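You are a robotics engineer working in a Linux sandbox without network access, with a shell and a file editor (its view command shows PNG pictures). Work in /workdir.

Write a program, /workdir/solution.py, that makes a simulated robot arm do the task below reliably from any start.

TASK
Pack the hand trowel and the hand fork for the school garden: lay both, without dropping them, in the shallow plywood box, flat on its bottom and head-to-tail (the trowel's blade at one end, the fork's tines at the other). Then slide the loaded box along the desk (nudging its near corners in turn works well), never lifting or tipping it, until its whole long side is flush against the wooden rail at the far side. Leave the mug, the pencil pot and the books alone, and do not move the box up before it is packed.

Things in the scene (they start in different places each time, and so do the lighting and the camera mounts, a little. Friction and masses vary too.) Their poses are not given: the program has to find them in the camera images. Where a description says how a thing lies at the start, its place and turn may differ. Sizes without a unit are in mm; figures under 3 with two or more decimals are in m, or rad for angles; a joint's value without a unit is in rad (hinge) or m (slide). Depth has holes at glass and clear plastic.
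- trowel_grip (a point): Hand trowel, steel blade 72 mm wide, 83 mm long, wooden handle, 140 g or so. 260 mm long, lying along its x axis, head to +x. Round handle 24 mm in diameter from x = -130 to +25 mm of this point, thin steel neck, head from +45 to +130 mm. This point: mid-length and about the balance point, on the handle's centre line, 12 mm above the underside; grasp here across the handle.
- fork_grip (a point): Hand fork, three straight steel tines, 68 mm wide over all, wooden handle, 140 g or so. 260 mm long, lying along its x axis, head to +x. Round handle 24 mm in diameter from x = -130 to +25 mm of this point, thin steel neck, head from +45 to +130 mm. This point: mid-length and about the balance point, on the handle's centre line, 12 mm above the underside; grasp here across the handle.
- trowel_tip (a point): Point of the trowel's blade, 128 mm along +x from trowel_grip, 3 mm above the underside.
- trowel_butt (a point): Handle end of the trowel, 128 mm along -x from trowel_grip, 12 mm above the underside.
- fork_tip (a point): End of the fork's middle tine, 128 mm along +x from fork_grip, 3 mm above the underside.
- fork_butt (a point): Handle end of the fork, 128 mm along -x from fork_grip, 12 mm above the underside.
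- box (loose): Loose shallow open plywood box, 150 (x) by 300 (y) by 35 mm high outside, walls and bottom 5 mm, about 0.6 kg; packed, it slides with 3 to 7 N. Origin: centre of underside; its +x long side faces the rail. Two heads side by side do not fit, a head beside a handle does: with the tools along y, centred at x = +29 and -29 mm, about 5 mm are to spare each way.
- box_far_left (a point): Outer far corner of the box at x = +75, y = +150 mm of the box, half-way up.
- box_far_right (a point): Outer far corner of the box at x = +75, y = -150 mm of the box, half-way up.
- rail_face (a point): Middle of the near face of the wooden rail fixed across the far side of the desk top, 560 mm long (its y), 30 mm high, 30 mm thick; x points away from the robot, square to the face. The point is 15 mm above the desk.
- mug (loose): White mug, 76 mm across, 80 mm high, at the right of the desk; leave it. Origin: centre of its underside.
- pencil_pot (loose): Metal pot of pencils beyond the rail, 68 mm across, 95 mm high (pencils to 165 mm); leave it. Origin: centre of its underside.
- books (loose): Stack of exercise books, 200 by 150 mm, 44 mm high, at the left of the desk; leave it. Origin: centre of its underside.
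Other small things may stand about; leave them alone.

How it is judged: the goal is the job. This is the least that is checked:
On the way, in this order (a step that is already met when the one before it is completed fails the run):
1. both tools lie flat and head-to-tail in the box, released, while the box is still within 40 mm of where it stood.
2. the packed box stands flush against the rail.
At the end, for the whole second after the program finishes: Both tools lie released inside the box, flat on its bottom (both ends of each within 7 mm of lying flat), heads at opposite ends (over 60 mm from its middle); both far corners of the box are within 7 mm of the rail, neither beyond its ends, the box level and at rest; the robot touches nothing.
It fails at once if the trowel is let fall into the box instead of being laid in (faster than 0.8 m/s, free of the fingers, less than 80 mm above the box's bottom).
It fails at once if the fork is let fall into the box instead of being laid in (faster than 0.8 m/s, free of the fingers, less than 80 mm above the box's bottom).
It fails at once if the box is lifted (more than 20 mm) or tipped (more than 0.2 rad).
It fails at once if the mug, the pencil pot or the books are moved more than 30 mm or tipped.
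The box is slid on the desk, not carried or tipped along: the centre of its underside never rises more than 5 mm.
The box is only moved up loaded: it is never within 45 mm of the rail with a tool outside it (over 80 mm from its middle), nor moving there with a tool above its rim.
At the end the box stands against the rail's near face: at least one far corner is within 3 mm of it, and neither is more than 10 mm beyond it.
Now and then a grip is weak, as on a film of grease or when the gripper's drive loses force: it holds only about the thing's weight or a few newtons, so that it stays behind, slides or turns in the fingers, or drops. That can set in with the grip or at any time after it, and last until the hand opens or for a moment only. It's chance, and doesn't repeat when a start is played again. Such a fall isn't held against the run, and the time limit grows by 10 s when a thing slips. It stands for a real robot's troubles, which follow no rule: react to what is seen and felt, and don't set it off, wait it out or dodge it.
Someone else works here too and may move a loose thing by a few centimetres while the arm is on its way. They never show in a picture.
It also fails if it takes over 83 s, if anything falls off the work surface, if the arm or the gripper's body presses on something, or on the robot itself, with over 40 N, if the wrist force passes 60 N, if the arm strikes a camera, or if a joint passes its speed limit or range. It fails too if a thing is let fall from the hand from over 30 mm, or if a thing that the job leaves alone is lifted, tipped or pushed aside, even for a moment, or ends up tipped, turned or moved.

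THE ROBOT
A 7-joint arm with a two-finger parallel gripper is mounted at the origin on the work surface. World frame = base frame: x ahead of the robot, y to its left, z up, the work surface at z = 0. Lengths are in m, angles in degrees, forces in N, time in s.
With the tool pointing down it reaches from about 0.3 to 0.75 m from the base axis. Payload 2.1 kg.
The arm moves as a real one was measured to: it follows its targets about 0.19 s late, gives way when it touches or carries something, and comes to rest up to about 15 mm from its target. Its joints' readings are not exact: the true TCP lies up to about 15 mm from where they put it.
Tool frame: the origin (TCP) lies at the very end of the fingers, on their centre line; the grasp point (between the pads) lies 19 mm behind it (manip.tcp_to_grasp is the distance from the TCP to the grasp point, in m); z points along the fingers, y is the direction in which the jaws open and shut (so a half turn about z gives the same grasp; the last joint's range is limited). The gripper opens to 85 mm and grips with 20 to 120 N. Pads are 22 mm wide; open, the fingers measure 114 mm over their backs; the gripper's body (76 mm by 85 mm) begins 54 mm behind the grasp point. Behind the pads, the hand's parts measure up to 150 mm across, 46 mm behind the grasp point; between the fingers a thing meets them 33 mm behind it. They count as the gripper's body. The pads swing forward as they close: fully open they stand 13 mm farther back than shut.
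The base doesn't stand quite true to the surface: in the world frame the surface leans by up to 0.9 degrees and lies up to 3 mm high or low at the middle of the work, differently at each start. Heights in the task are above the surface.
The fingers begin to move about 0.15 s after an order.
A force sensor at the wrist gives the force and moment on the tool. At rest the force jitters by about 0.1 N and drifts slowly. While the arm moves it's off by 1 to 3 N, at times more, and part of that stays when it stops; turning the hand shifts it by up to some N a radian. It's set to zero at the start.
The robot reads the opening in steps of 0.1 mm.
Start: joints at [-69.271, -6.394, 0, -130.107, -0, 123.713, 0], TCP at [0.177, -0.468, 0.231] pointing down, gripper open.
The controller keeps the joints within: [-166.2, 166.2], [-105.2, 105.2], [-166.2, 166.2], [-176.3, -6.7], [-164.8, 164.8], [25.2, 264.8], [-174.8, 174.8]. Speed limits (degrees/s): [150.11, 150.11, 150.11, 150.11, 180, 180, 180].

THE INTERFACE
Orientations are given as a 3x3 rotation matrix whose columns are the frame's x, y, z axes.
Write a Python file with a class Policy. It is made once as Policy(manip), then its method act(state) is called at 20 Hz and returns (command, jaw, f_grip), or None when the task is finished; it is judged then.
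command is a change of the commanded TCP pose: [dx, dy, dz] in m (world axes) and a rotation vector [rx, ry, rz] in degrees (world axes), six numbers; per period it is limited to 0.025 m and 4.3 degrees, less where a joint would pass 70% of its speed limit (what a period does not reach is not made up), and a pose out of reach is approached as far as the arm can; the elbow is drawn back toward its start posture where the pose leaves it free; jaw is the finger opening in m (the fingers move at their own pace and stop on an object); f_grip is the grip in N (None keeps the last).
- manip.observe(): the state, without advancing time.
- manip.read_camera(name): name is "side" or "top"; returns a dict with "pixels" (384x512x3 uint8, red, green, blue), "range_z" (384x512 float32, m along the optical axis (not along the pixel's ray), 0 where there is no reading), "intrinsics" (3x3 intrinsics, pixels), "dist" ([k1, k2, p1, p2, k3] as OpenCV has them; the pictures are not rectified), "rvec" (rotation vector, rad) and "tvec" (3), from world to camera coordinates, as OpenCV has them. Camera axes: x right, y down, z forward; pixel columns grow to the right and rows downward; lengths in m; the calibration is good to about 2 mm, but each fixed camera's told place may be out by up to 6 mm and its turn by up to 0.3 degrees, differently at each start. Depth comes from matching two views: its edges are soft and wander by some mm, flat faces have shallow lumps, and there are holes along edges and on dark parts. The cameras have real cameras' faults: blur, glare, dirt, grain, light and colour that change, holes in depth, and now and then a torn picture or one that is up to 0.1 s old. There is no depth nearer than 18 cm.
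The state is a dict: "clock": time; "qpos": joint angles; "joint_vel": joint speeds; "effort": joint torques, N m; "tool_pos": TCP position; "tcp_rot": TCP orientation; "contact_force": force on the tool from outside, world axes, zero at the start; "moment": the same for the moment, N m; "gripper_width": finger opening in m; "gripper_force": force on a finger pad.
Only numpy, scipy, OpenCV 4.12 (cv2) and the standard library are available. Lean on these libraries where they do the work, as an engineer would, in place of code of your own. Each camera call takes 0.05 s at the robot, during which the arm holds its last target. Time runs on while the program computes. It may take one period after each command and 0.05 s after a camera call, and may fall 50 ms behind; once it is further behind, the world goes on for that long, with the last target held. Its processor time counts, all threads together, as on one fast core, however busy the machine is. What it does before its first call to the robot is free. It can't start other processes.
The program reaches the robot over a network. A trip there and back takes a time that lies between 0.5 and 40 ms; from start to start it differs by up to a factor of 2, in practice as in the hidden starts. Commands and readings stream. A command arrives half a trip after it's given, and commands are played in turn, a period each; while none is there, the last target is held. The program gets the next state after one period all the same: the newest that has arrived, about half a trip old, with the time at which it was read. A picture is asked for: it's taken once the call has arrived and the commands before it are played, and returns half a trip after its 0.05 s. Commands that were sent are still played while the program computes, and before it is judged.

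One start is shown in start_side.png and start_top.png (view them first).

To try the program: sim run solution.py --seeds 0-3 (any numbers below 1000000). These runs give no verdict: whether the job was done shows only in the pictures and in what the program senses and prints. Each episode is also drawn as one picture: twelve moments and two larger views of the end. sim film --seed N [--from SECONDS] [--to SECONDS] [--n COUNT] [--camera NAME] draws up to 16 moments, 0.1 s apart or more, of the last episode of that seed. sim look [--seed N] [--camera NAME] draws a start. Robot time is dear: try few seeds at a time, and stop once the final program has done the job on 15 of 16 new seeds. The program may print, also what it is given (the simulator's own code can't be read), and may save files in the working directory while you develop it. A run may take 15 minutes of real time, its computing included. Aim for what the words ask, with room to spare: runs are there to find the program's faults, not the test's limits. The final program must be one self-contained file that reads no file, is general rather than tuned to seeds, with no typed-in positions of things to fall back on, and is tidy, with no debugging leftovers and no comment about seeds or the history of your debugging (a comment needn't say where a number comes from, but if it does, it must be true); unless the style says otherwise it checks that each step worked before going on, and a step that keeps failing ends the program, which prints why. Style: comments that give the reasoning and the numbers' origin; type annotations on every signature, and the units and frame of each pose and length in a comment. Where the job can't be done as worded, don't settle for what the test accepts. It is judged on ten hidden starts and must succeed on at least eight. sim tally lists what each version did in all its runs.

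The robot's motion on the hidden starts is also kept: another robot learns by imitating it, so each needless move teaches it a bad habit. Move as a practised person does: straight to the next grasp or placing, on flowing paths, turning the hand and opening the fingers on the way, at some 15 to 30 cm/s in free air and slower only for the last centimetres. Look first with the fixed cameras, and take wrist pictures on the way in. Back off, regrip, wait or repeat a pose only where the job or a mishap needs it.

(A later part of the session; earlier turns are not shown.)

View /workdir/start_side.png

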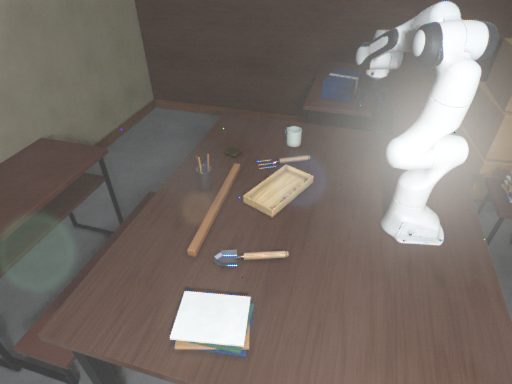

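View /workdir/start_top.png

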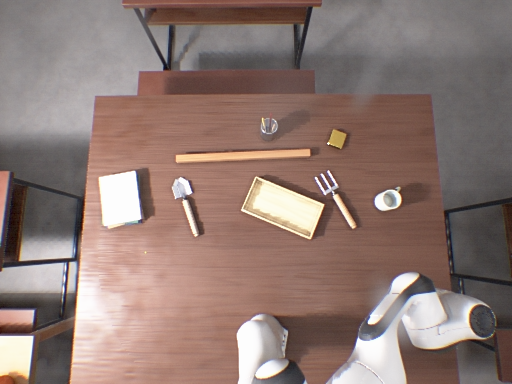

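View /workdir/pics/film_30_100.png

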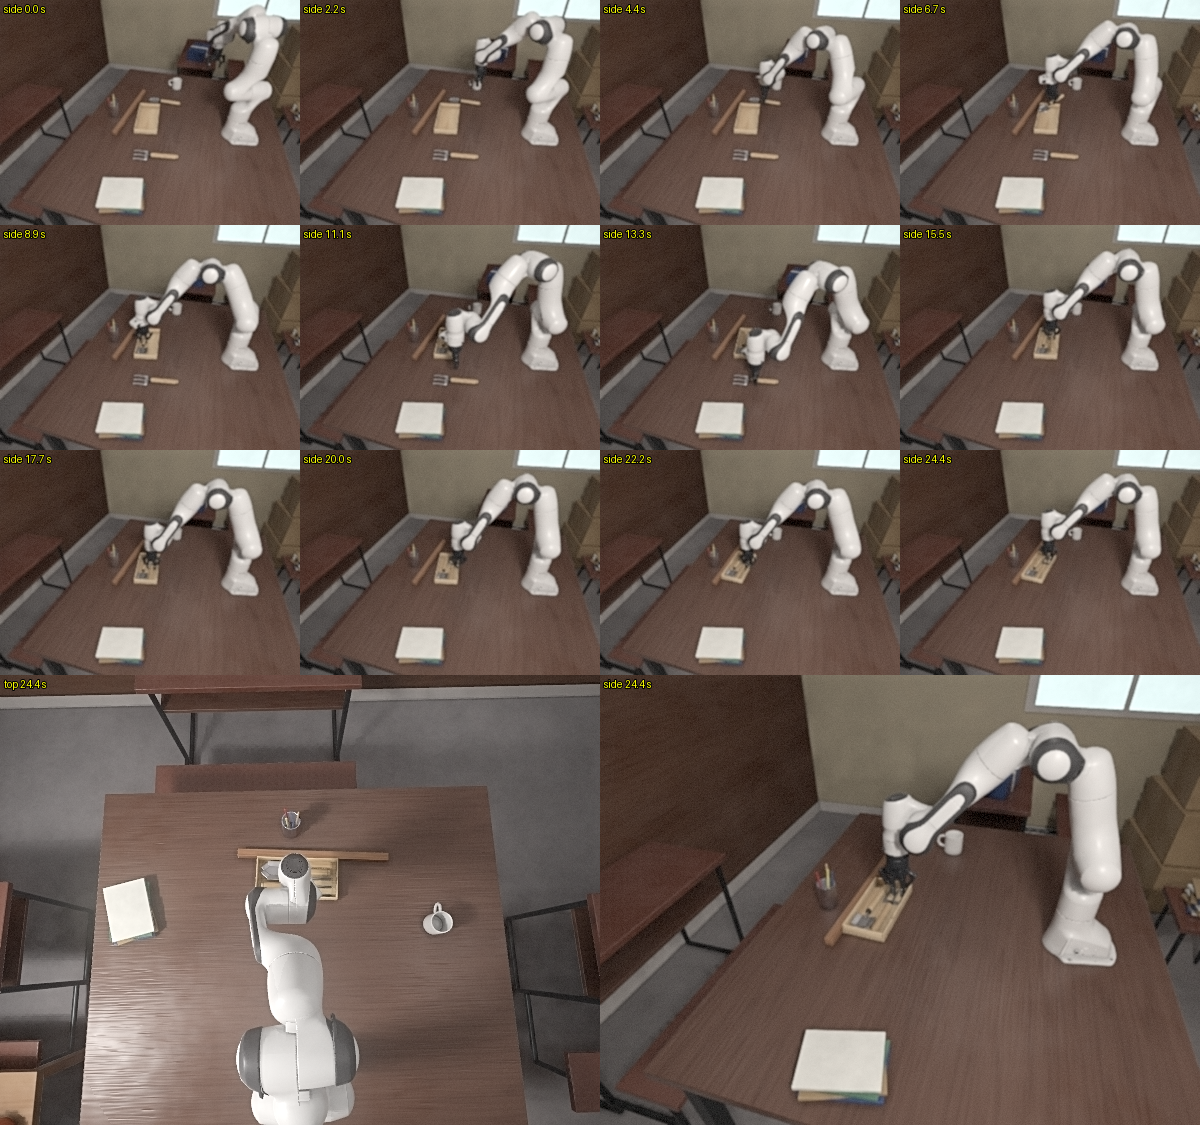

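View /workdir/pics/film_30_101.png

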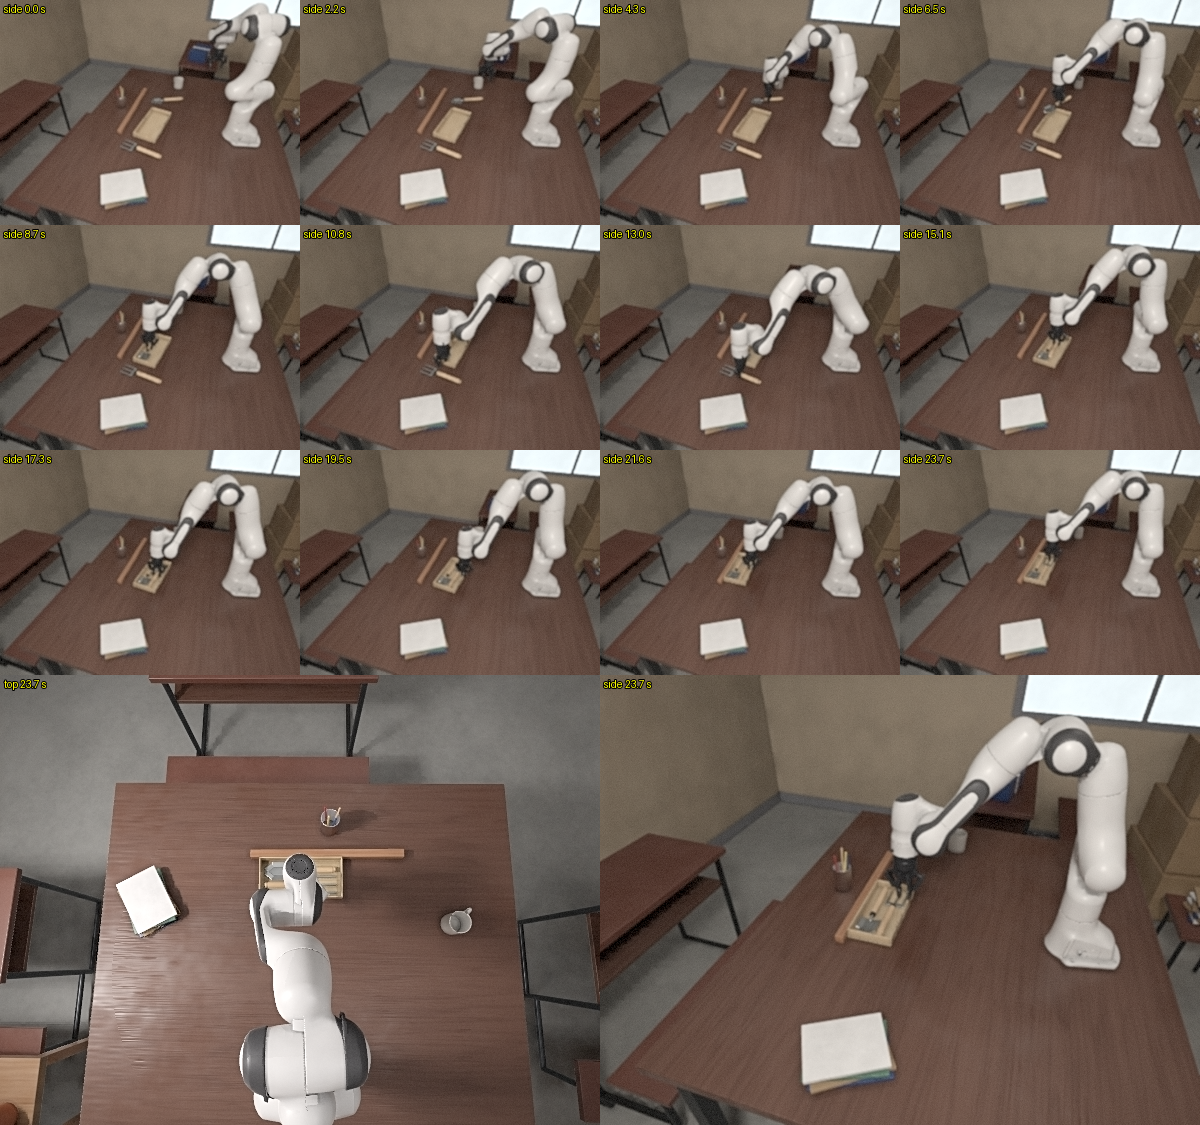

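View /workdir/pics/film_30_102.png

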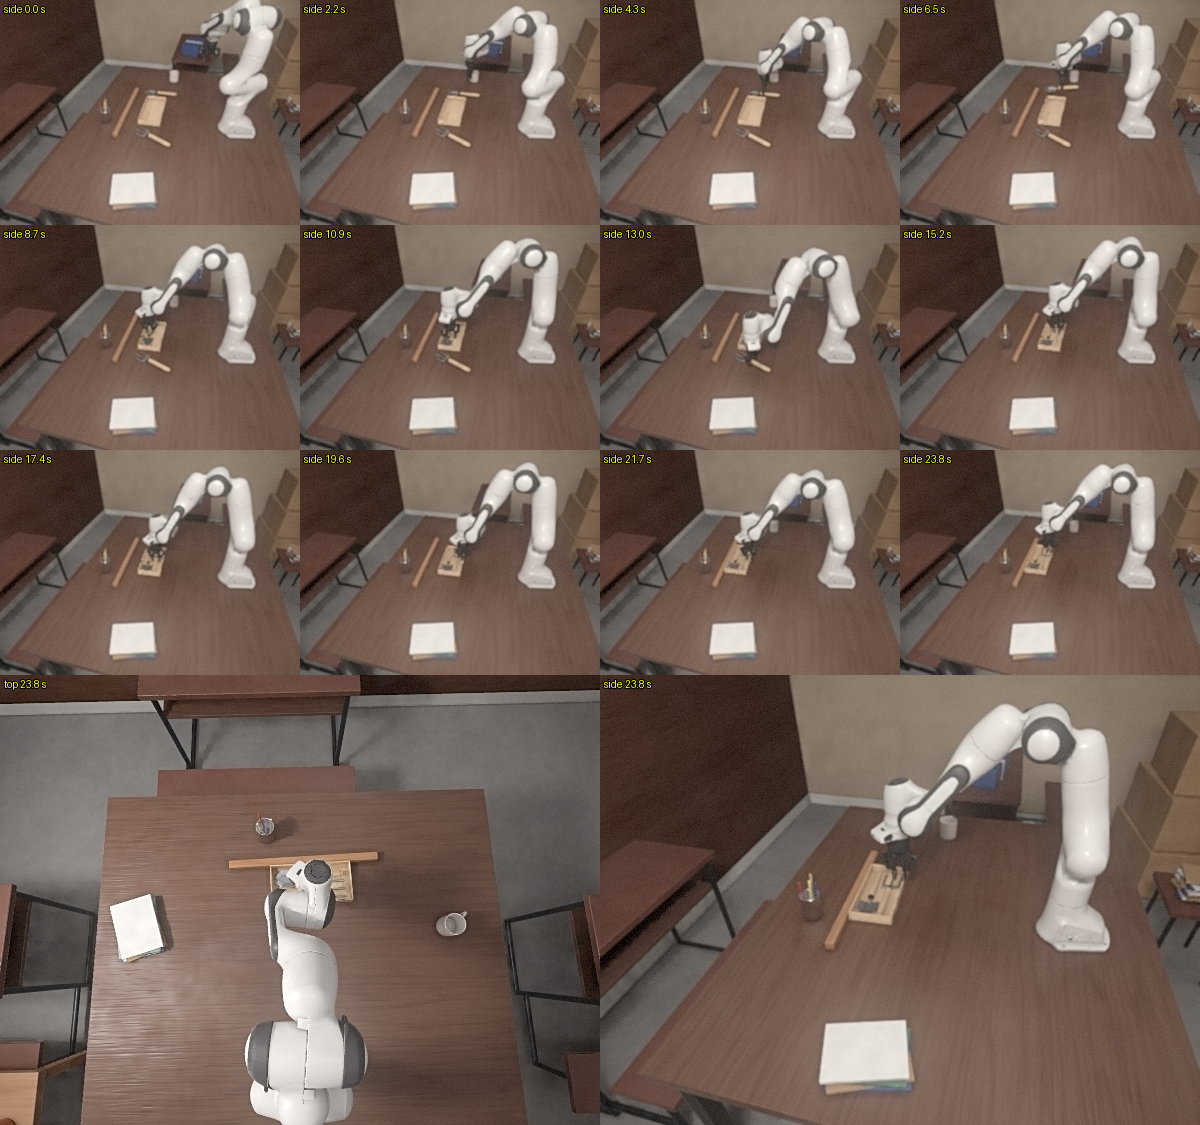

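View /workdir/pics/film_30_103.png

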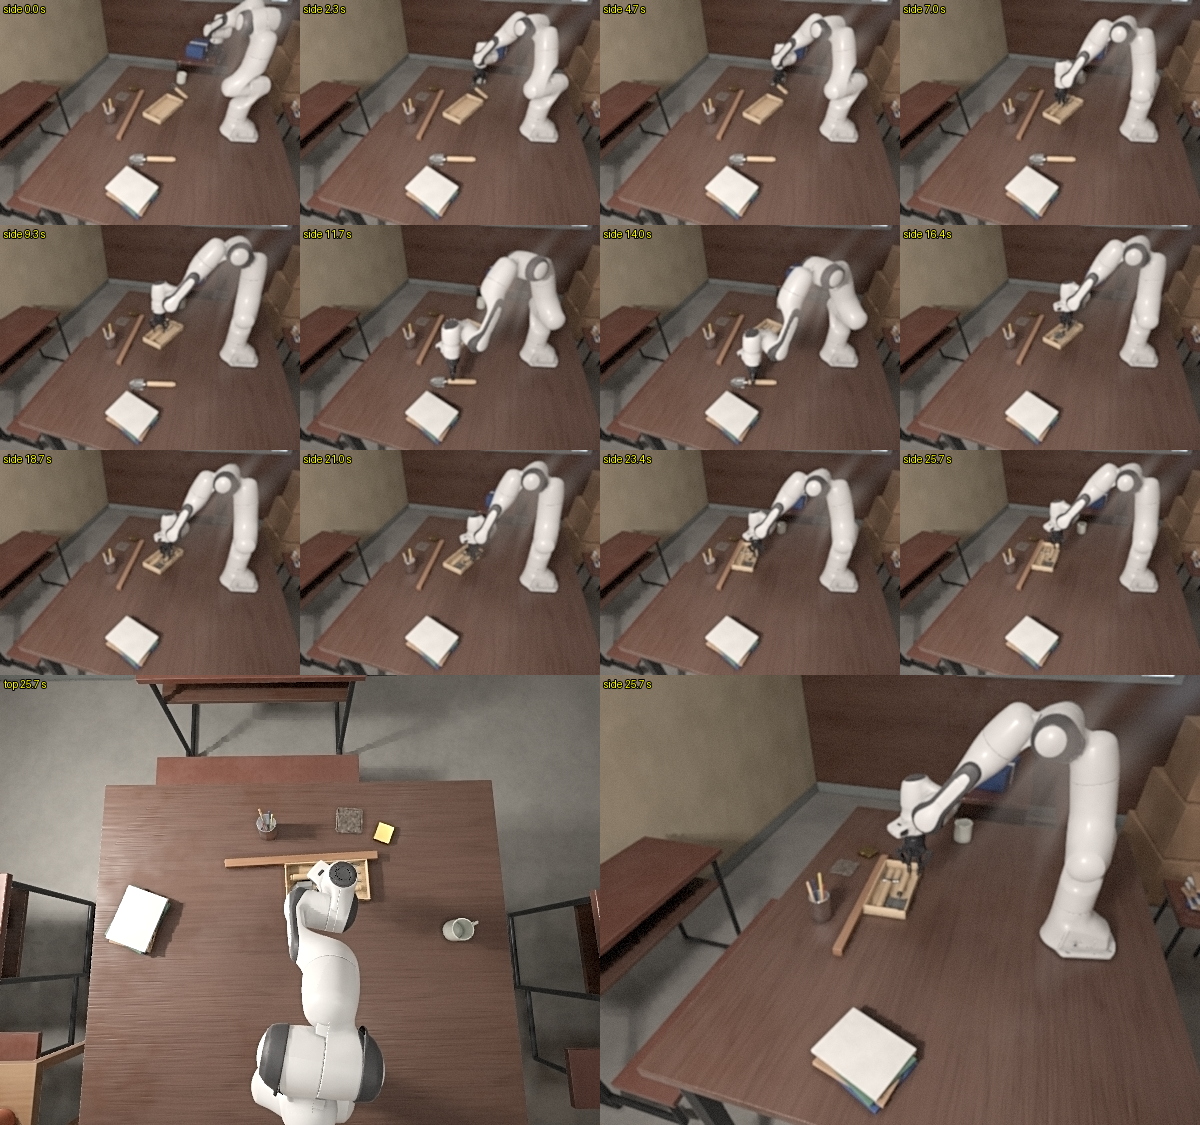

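```bash
cd /workdir && sim run injB.py --seeds 13 | grep -v "  hand\|  box"
```

```text
seed 13: ran (33.89 s, 0.44 s of it while the program computed)
  peaks (forces smoothed over 0.04 s; joint_speed as a share of its limit): {'wrist_N': 14.2, 'joint_speed': 0.6}; upsets: ['trowel was moved 32 mm at 9.3 s']
  printed:
      ends 1.98 0.68
      measure [ 0.6 -2.7] 0.0
      ends 1.81 0.87
      measure [0.4 0.1] 0.0
      tool [0.  0.4 0.8] 1.00 0.86 here 1.00 0.86
      touch True 0.7 at [-3.5 -0.9] jaw 0.05349999999999999
      width 0.021942
      touch True -0.3 at [ 0.5 -0.1  0.5] [ 0.03        0.         -1.57079633]
      tool [-16.6 -27.6  -0.4] 1.00 0.86 here 0.00 0.87
      tool [-0.2  1.1  0.7] 1.00 0.79 here 1.00 0.79
      touch True -0.0 at [-3.9 -1.1] jaw 0.05349999999999999
      packed [ 29.8  -0.5 -89.5] [ 31.8   1.6 -90.4] 0.82 1.00
      width 0.021942
    INJECT 14.475
    At 15.0 s: the tool slipped out of the fingers.
      ends 1.57 0.8
      measure [23.4  2.5] 0.005
      touch True 7.6 at [-63.3  -0.7] jaw 0.03
      width 0.021624
      touch True 4.4 at [ 0.5  0.5 -0.1] [-0.02635443  0.          1.57079633]
      packed [-26.9   0.5  89.9] [-27.    6.5  89.5] 0.81 1.00
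      wall 0.003392 17.4 [-3.9  0.5  5.7]
      home gap 2.0 push 12.2 yaw 0.1
      final [-2.8  2.5] [-121.  179.]
    Done at 32.6 s: the packed box stands against the rail.
    saved run 16 t 32.5
seed 13 drawn, picture: /workdir/pics/film_31_13.png
1 run
```

View /workdir/pics/film_31_13.png

```bash
cd /workdir && sim run solution.py --seeds 104-109
```

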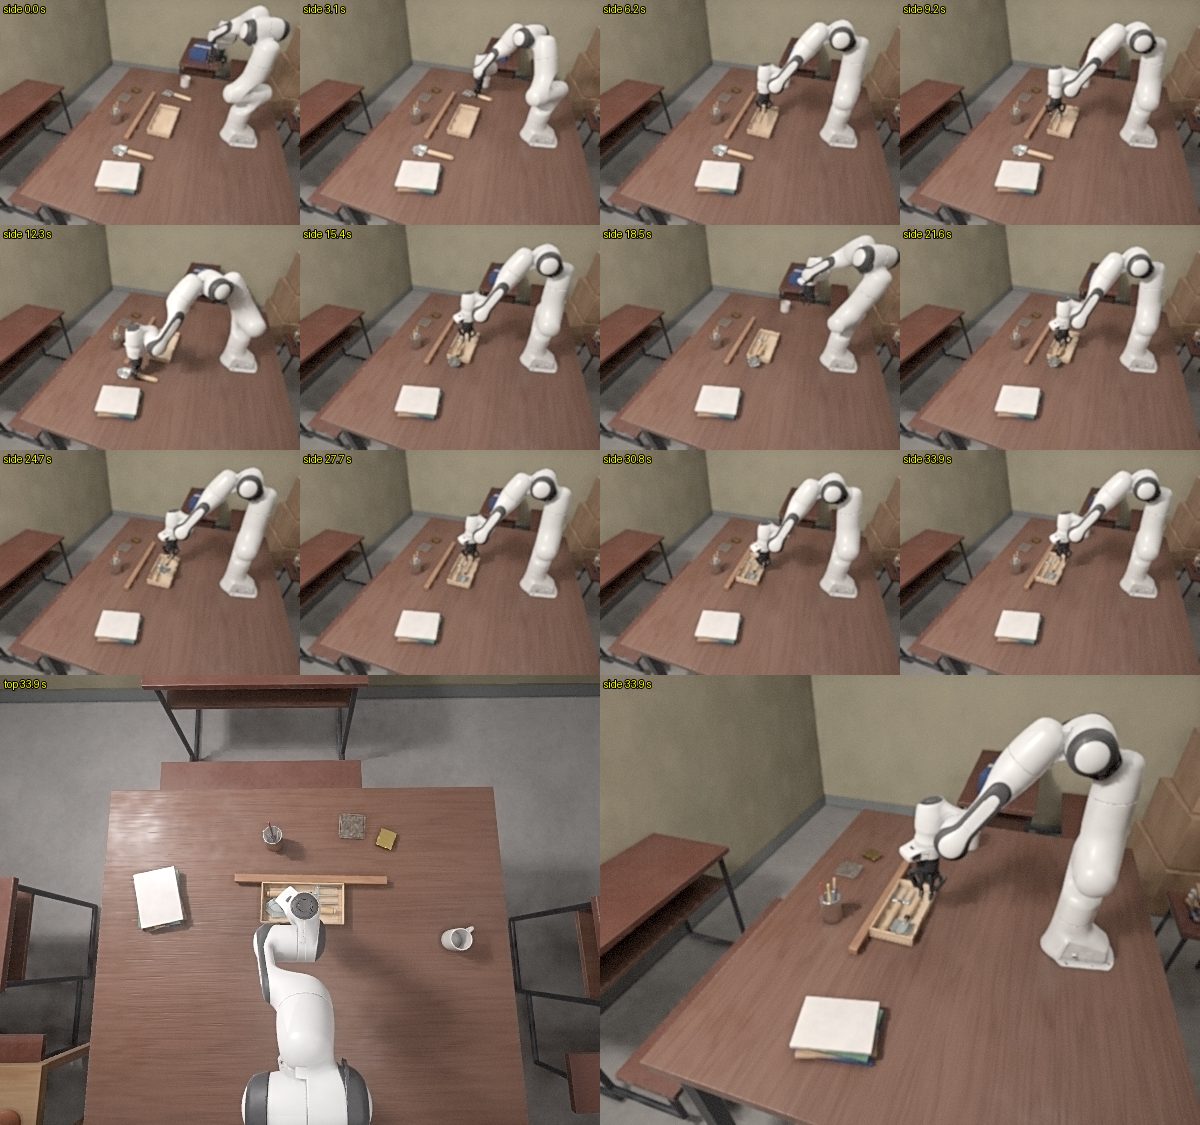

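```text
seed 104: ran (23.78 s, 0.35 s of it while the program computed)
  peaks (forces smoothed over 0.04 s; joint_speed as a share of its limit): {'wrist_N': 14.19, 'joint_speed': 0.51}
  printed:
    Done at 22.5 s: the packed box stands against the rail.
seed 105: ran (25.02 s, 0.52 s of it while the program computed)
  peaks (forces smoothed over 0.04 s; joint_speed as a share of its limit): {'wrist_N': 15.95, 'joint_speed': 0.57}; upsets: ['trowel was moved 29 mm at 10.3 s']
  printed:
    Done at 23.7 s: the packed box stands against the rail.
seed 106: ran (28.43 s, 0.34 s of it while the program computed)
  peaks (forces smoothed over 0.04 s; joint_speed as a share of its limit): {'wrist_N': 15.46, 'joint_speed': 0.32}
  printed:
    At 5.0 s: the tool slipped out of the fingers; taking it again.
    Done at 27.1 s: the packed box stands against the rail.
seed 107: ran (24.41 s, 0.49 s of it while the program computed)
  peaks (forces smoothed over 0.04 s; joint_speed as a share of its limit): {'wrist_N': 15.07, 'joint_speed': 0.61}
  printed:
    Done at 23.1 s: the packed box stands against the rail.
seed 108: ran (24.13 s, 0.2 s of it while the program computed)
  peaks (forces smoothed over 0.04 s; joint_speed as a share of its limit): {'wrist_N': 14.3, 'joint_speed': 0.58}; upsets: ['trowel was moved 27 mm at 6.4 s']
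  printed:
    Done at 22.8 s: the packed box stands against the rail.
seed 109: ran (23.39 s, 0.27 s of it while the program computed)
  peaks (forces smoothed over 0.04 s; joint_speed as a share of its limit): {'wrist_N': 14.54, 'joint_speed': 0.31}
  printed:
    Done at 22.1 s: the packed box stands against the rail.
seed 104 drawn, picture: /workdir/pics/film_37_104.png
seed 105 drawn, picture: /workdir/pics/film_37_105.png
seed 106 drawn, picture: /workdir/pics/film_37_106.png
seed 107 drawn, picture: /workdir/pics/film_37_107.png
seed 108 drawn, picture: /workdir/pics/film_37_108.png
seed 109 drawn, picture: /workdir/pics/film_37_109.png
6 run
```

```bash
cd /workdir && python3 - <<'E'
import cv2,numpy as np
rows=[]
for s in range(104,110):
    im=cv2.imread(f'pics/film_37_{s}.png')
    a=cv2.resize(im[830:930,215:415],None,fx=3,fy=3,interpolation=cv2.INTER_CUBIC)
    b=cv2.resize(im[820:970,790:990],None,fx=2,fy=2,interpolation=cv2.INTER_CUBIC)
    r=np.hstack([a,b]);cv2.putText(r,str(s),(5,25),0,.9,(0,255,255),2);rows.append(r)
cv2.imwrite('pics/ends.png',np.vstack([np.hstack(rows[i:i+2]) for i in (0,2,4)]))
E
sim film --seed 106 --from 3.4 --to 6.4 --n 16 --camera side
```

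View /workdir/pics/ends.png

```text
picture: /workdir/pics/part_0_106.png
```

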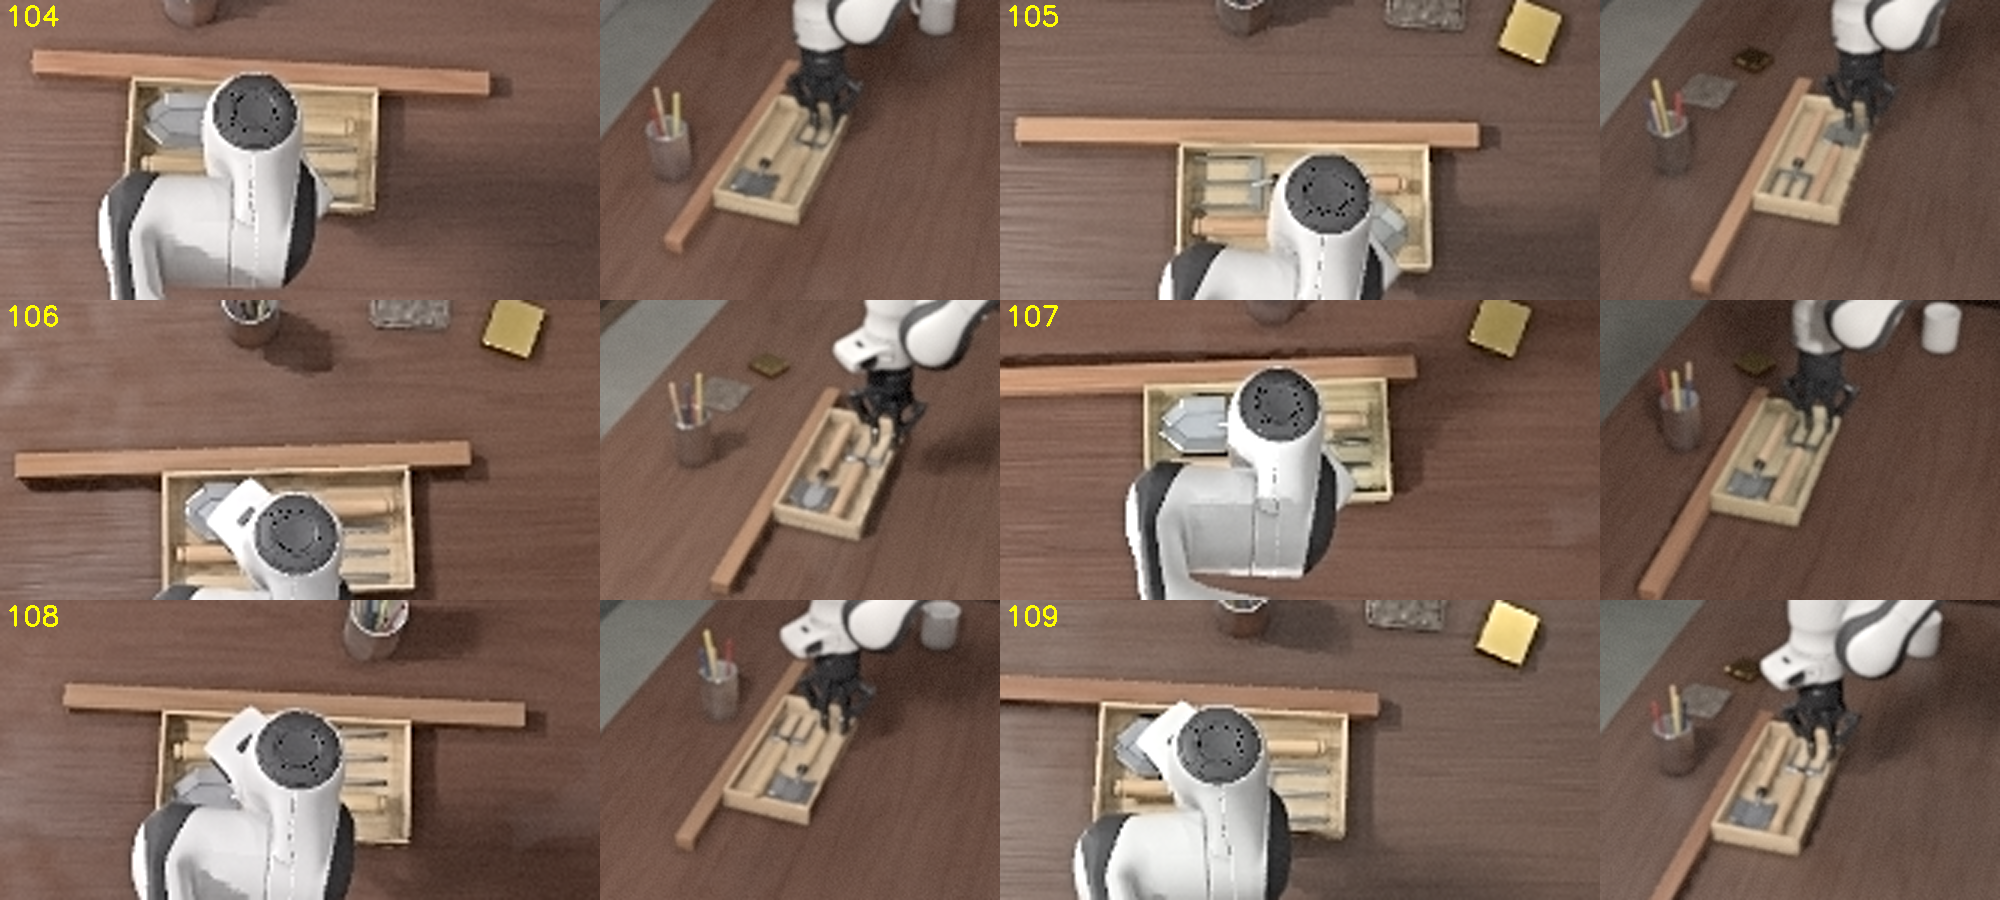

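View /workdir/pics/part_0_106.png

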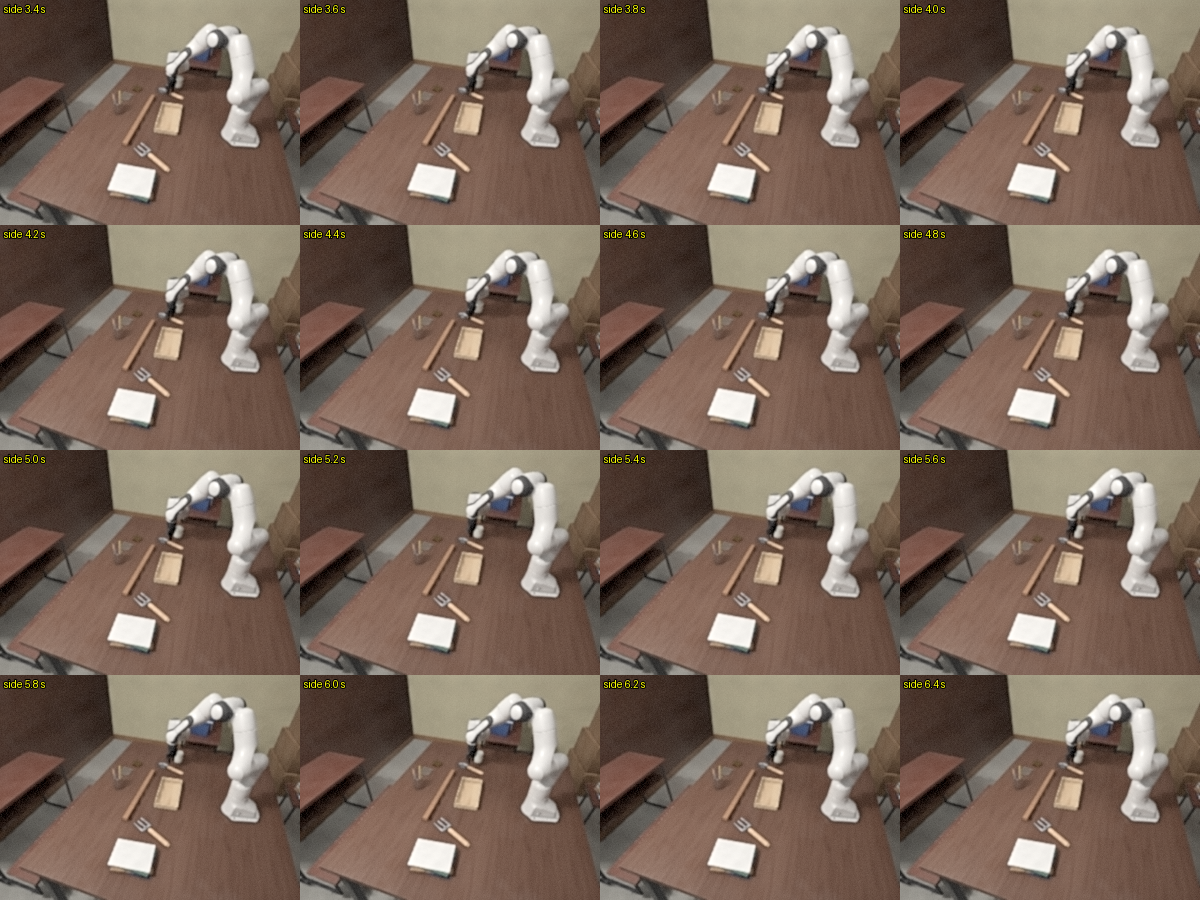

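```bash
cd /workdir && sim run solution.py --seeds 110-115 && python3 - <<'E'
import cv2,numpy as np,glob
rows=[]
for s in range(110,116):
    im=cv2.imread(glob.glob(f'pics/film_*_{s}.png')[-1])
    a=cv2.resize(im[830:930,215:415],None,fx=3,fy=3,interpolation=cv2.INTER_CUBIC)
    b=cv2.resize(im[820:970,790:990],None,fx=2,fy=2,interpolation=cv2.INTER_CUBIC)
    r=np.hstack([a,b]);cv2.putText(r,str(s),(5,25),0,.9,(0,255,255),2);rows.append(r)
cv2.imwrite('pics/ends.png',np.vstack([np.hstack(rows[i:i+2]) for i in (0,2,4)]))
E
sim tally | tail -4
```

View /workdir/pics/ends.png

```text
seed 110: ran (24.52 s, 0.33 s of it while the program computed)
  peaks (forces smoothed over 0.04 s; joint_speed as a share of its limit): {'wrist_N': 15.03, 'joint_speed': 0.6}
  printed:
    Done at 23.2 s: the packed box stands against the rail.
seed 111: ran (25.69 s, 0.34 s of it while the program computed)
  peaks (forces smoothed over 0.04 s; joint_speed as a share of its limit): {'wrist_N': 15.02, 'joint_speed': 0.54}
  printed:
    Done at 24.4 s: the packed box stands against the rail.
seed 112: ran (24.6 s, 0.35 s of it while the program computed)
  peaks (forces smoothed over 0.04 s; joint_speed as a share of its limit): {'wrist_N': 13.8, 'joint_speed': 0.6}
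  printed:
    Done at 23.3 s: the packed box stands against the rail.
seed 113: ran (25.57 s, 0.35 s of it while the program computed)
  peaks (forces smoothed over 0.04 s; joint_speed as a share of its limit): {'wrist_N': 14.42, 'joint_speed': 0.58}
  printed:
    Done at 24.3 s: the packed box stands against the rail.
seed 114: ran (24.51 s, 0.21 s of it while the program computed)
  peaks (forces smoothed over 0.04 s; joint_speed as a share of its limit): {'wrist_N': 14.92, 'joint_speed': 0.61}
  printed:
    Done at 23.2 s: the packed box stands against the rail.
seed 115: ran (23.52 s, 0.23 s of it while the program computed)
  peaks (forces smoothed over 0.04 s; joint_speed as a share of its limit): {'wrist_N': 14.03, 'joint_speed': 0.62}
  printed:
    Done at 22.2 s: the packed box stands against the rail.
seed 110 drawn, picture: /workdir/pics/film_43_110.png
seed 111 drawn, picture: /workdir/pics/film_43_111.png
seed 112 drawn, picture: /workdir/pics/film_43_112.png
seed 113 drawn, picture: /workdir/pics/film_43_113.png
seed 114 drawn, picture: /workdir/pics/film_43_114.png
seed 115 drawn, picture: /workdir/pics/film_43_115.png
6 run
version 10, injA.py: 2 runs, on seeds 11-12; peak wrist force 15 N, highest fall 37 mm, largest shift of a thing to be left alone 0 mm
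version 11, injB.py: 2 runs, on seeds 13-14; peak wrist force 15 N, highest fall 41 mm, largest shift of a thing to be left alone 0 mm
version 12, solution.py as it stands: 16 runs, on seeds 100-115; peak wrist force 16 N, highest fall 0 mm, largest shift of a thing to be left alone 0 mm
version 13, injB.py: 1 runs, on seeds 13; peak wrist force 14 N, highest fall 36 mm, largest shift of a thing to be left alone 0 mm
```

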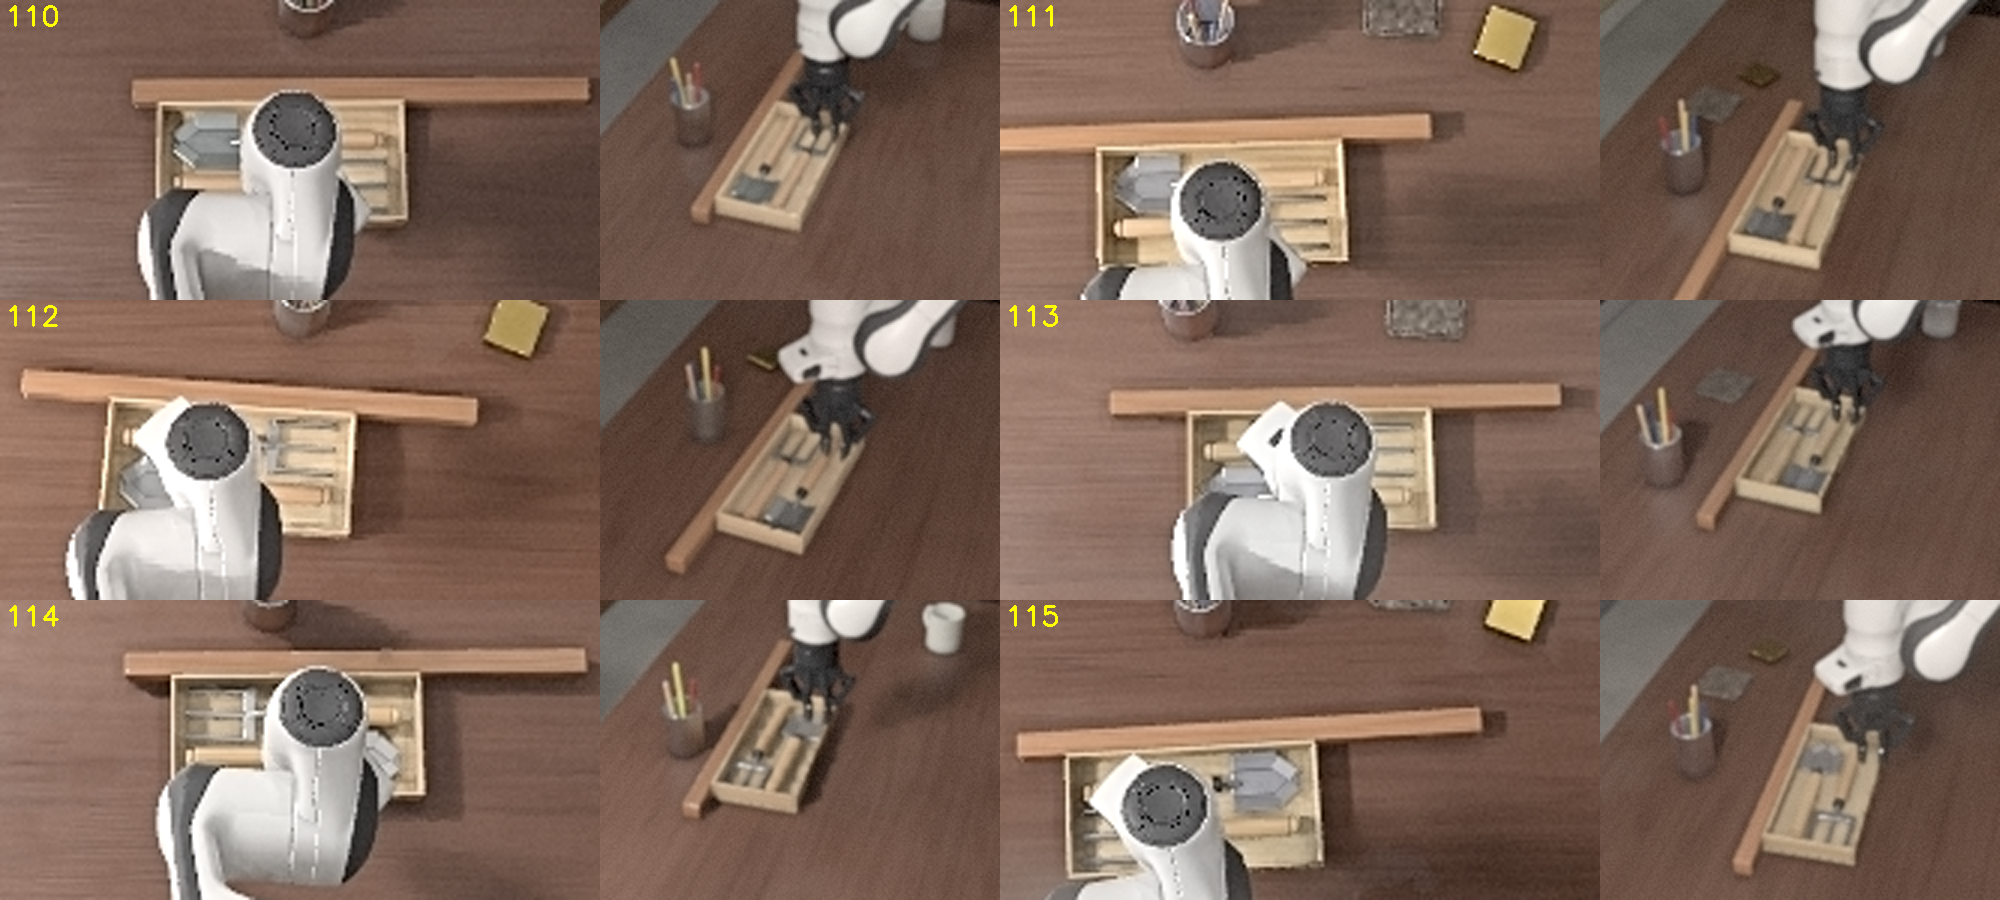

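```bash
cd /workdir && wc -l solution.py && grep -n -i "seed\|debug\|open(\|pickle\|inject\|todo" solution.py; grep -n "^import\|^from\|print(" solution.py; sim tally | grep "as it stands"
```

```text
1278 solution.py
12:from __future__ import annotations
14:from dataclasses import dataclass
15:from itertools import product
16:from typing import Any, Callable, Generator, Optional
18:import cv2
19:import numpy as np
20:from scipy.spatial import ConvexHull
21:from scipy.spatial.transform import Rotation
812:            print(f"Giving up: {mishap}.")
824:                print(f"Done at {self.arm.clock:.1f} s: the packed box stands against the rail.")
827:                print(f"At {self.arm.clock:.1f} s: {mishap}.")
1126:                print(f"At {self.arm.clock:.1f} s: {slip}; taking it again.")
version 12, solution.py as it stands: 16 runs, on seeds 100-115; peak wrist force 16 N, highest fall 0 mm, largest shift of a thing to be left alone 0 mm
```

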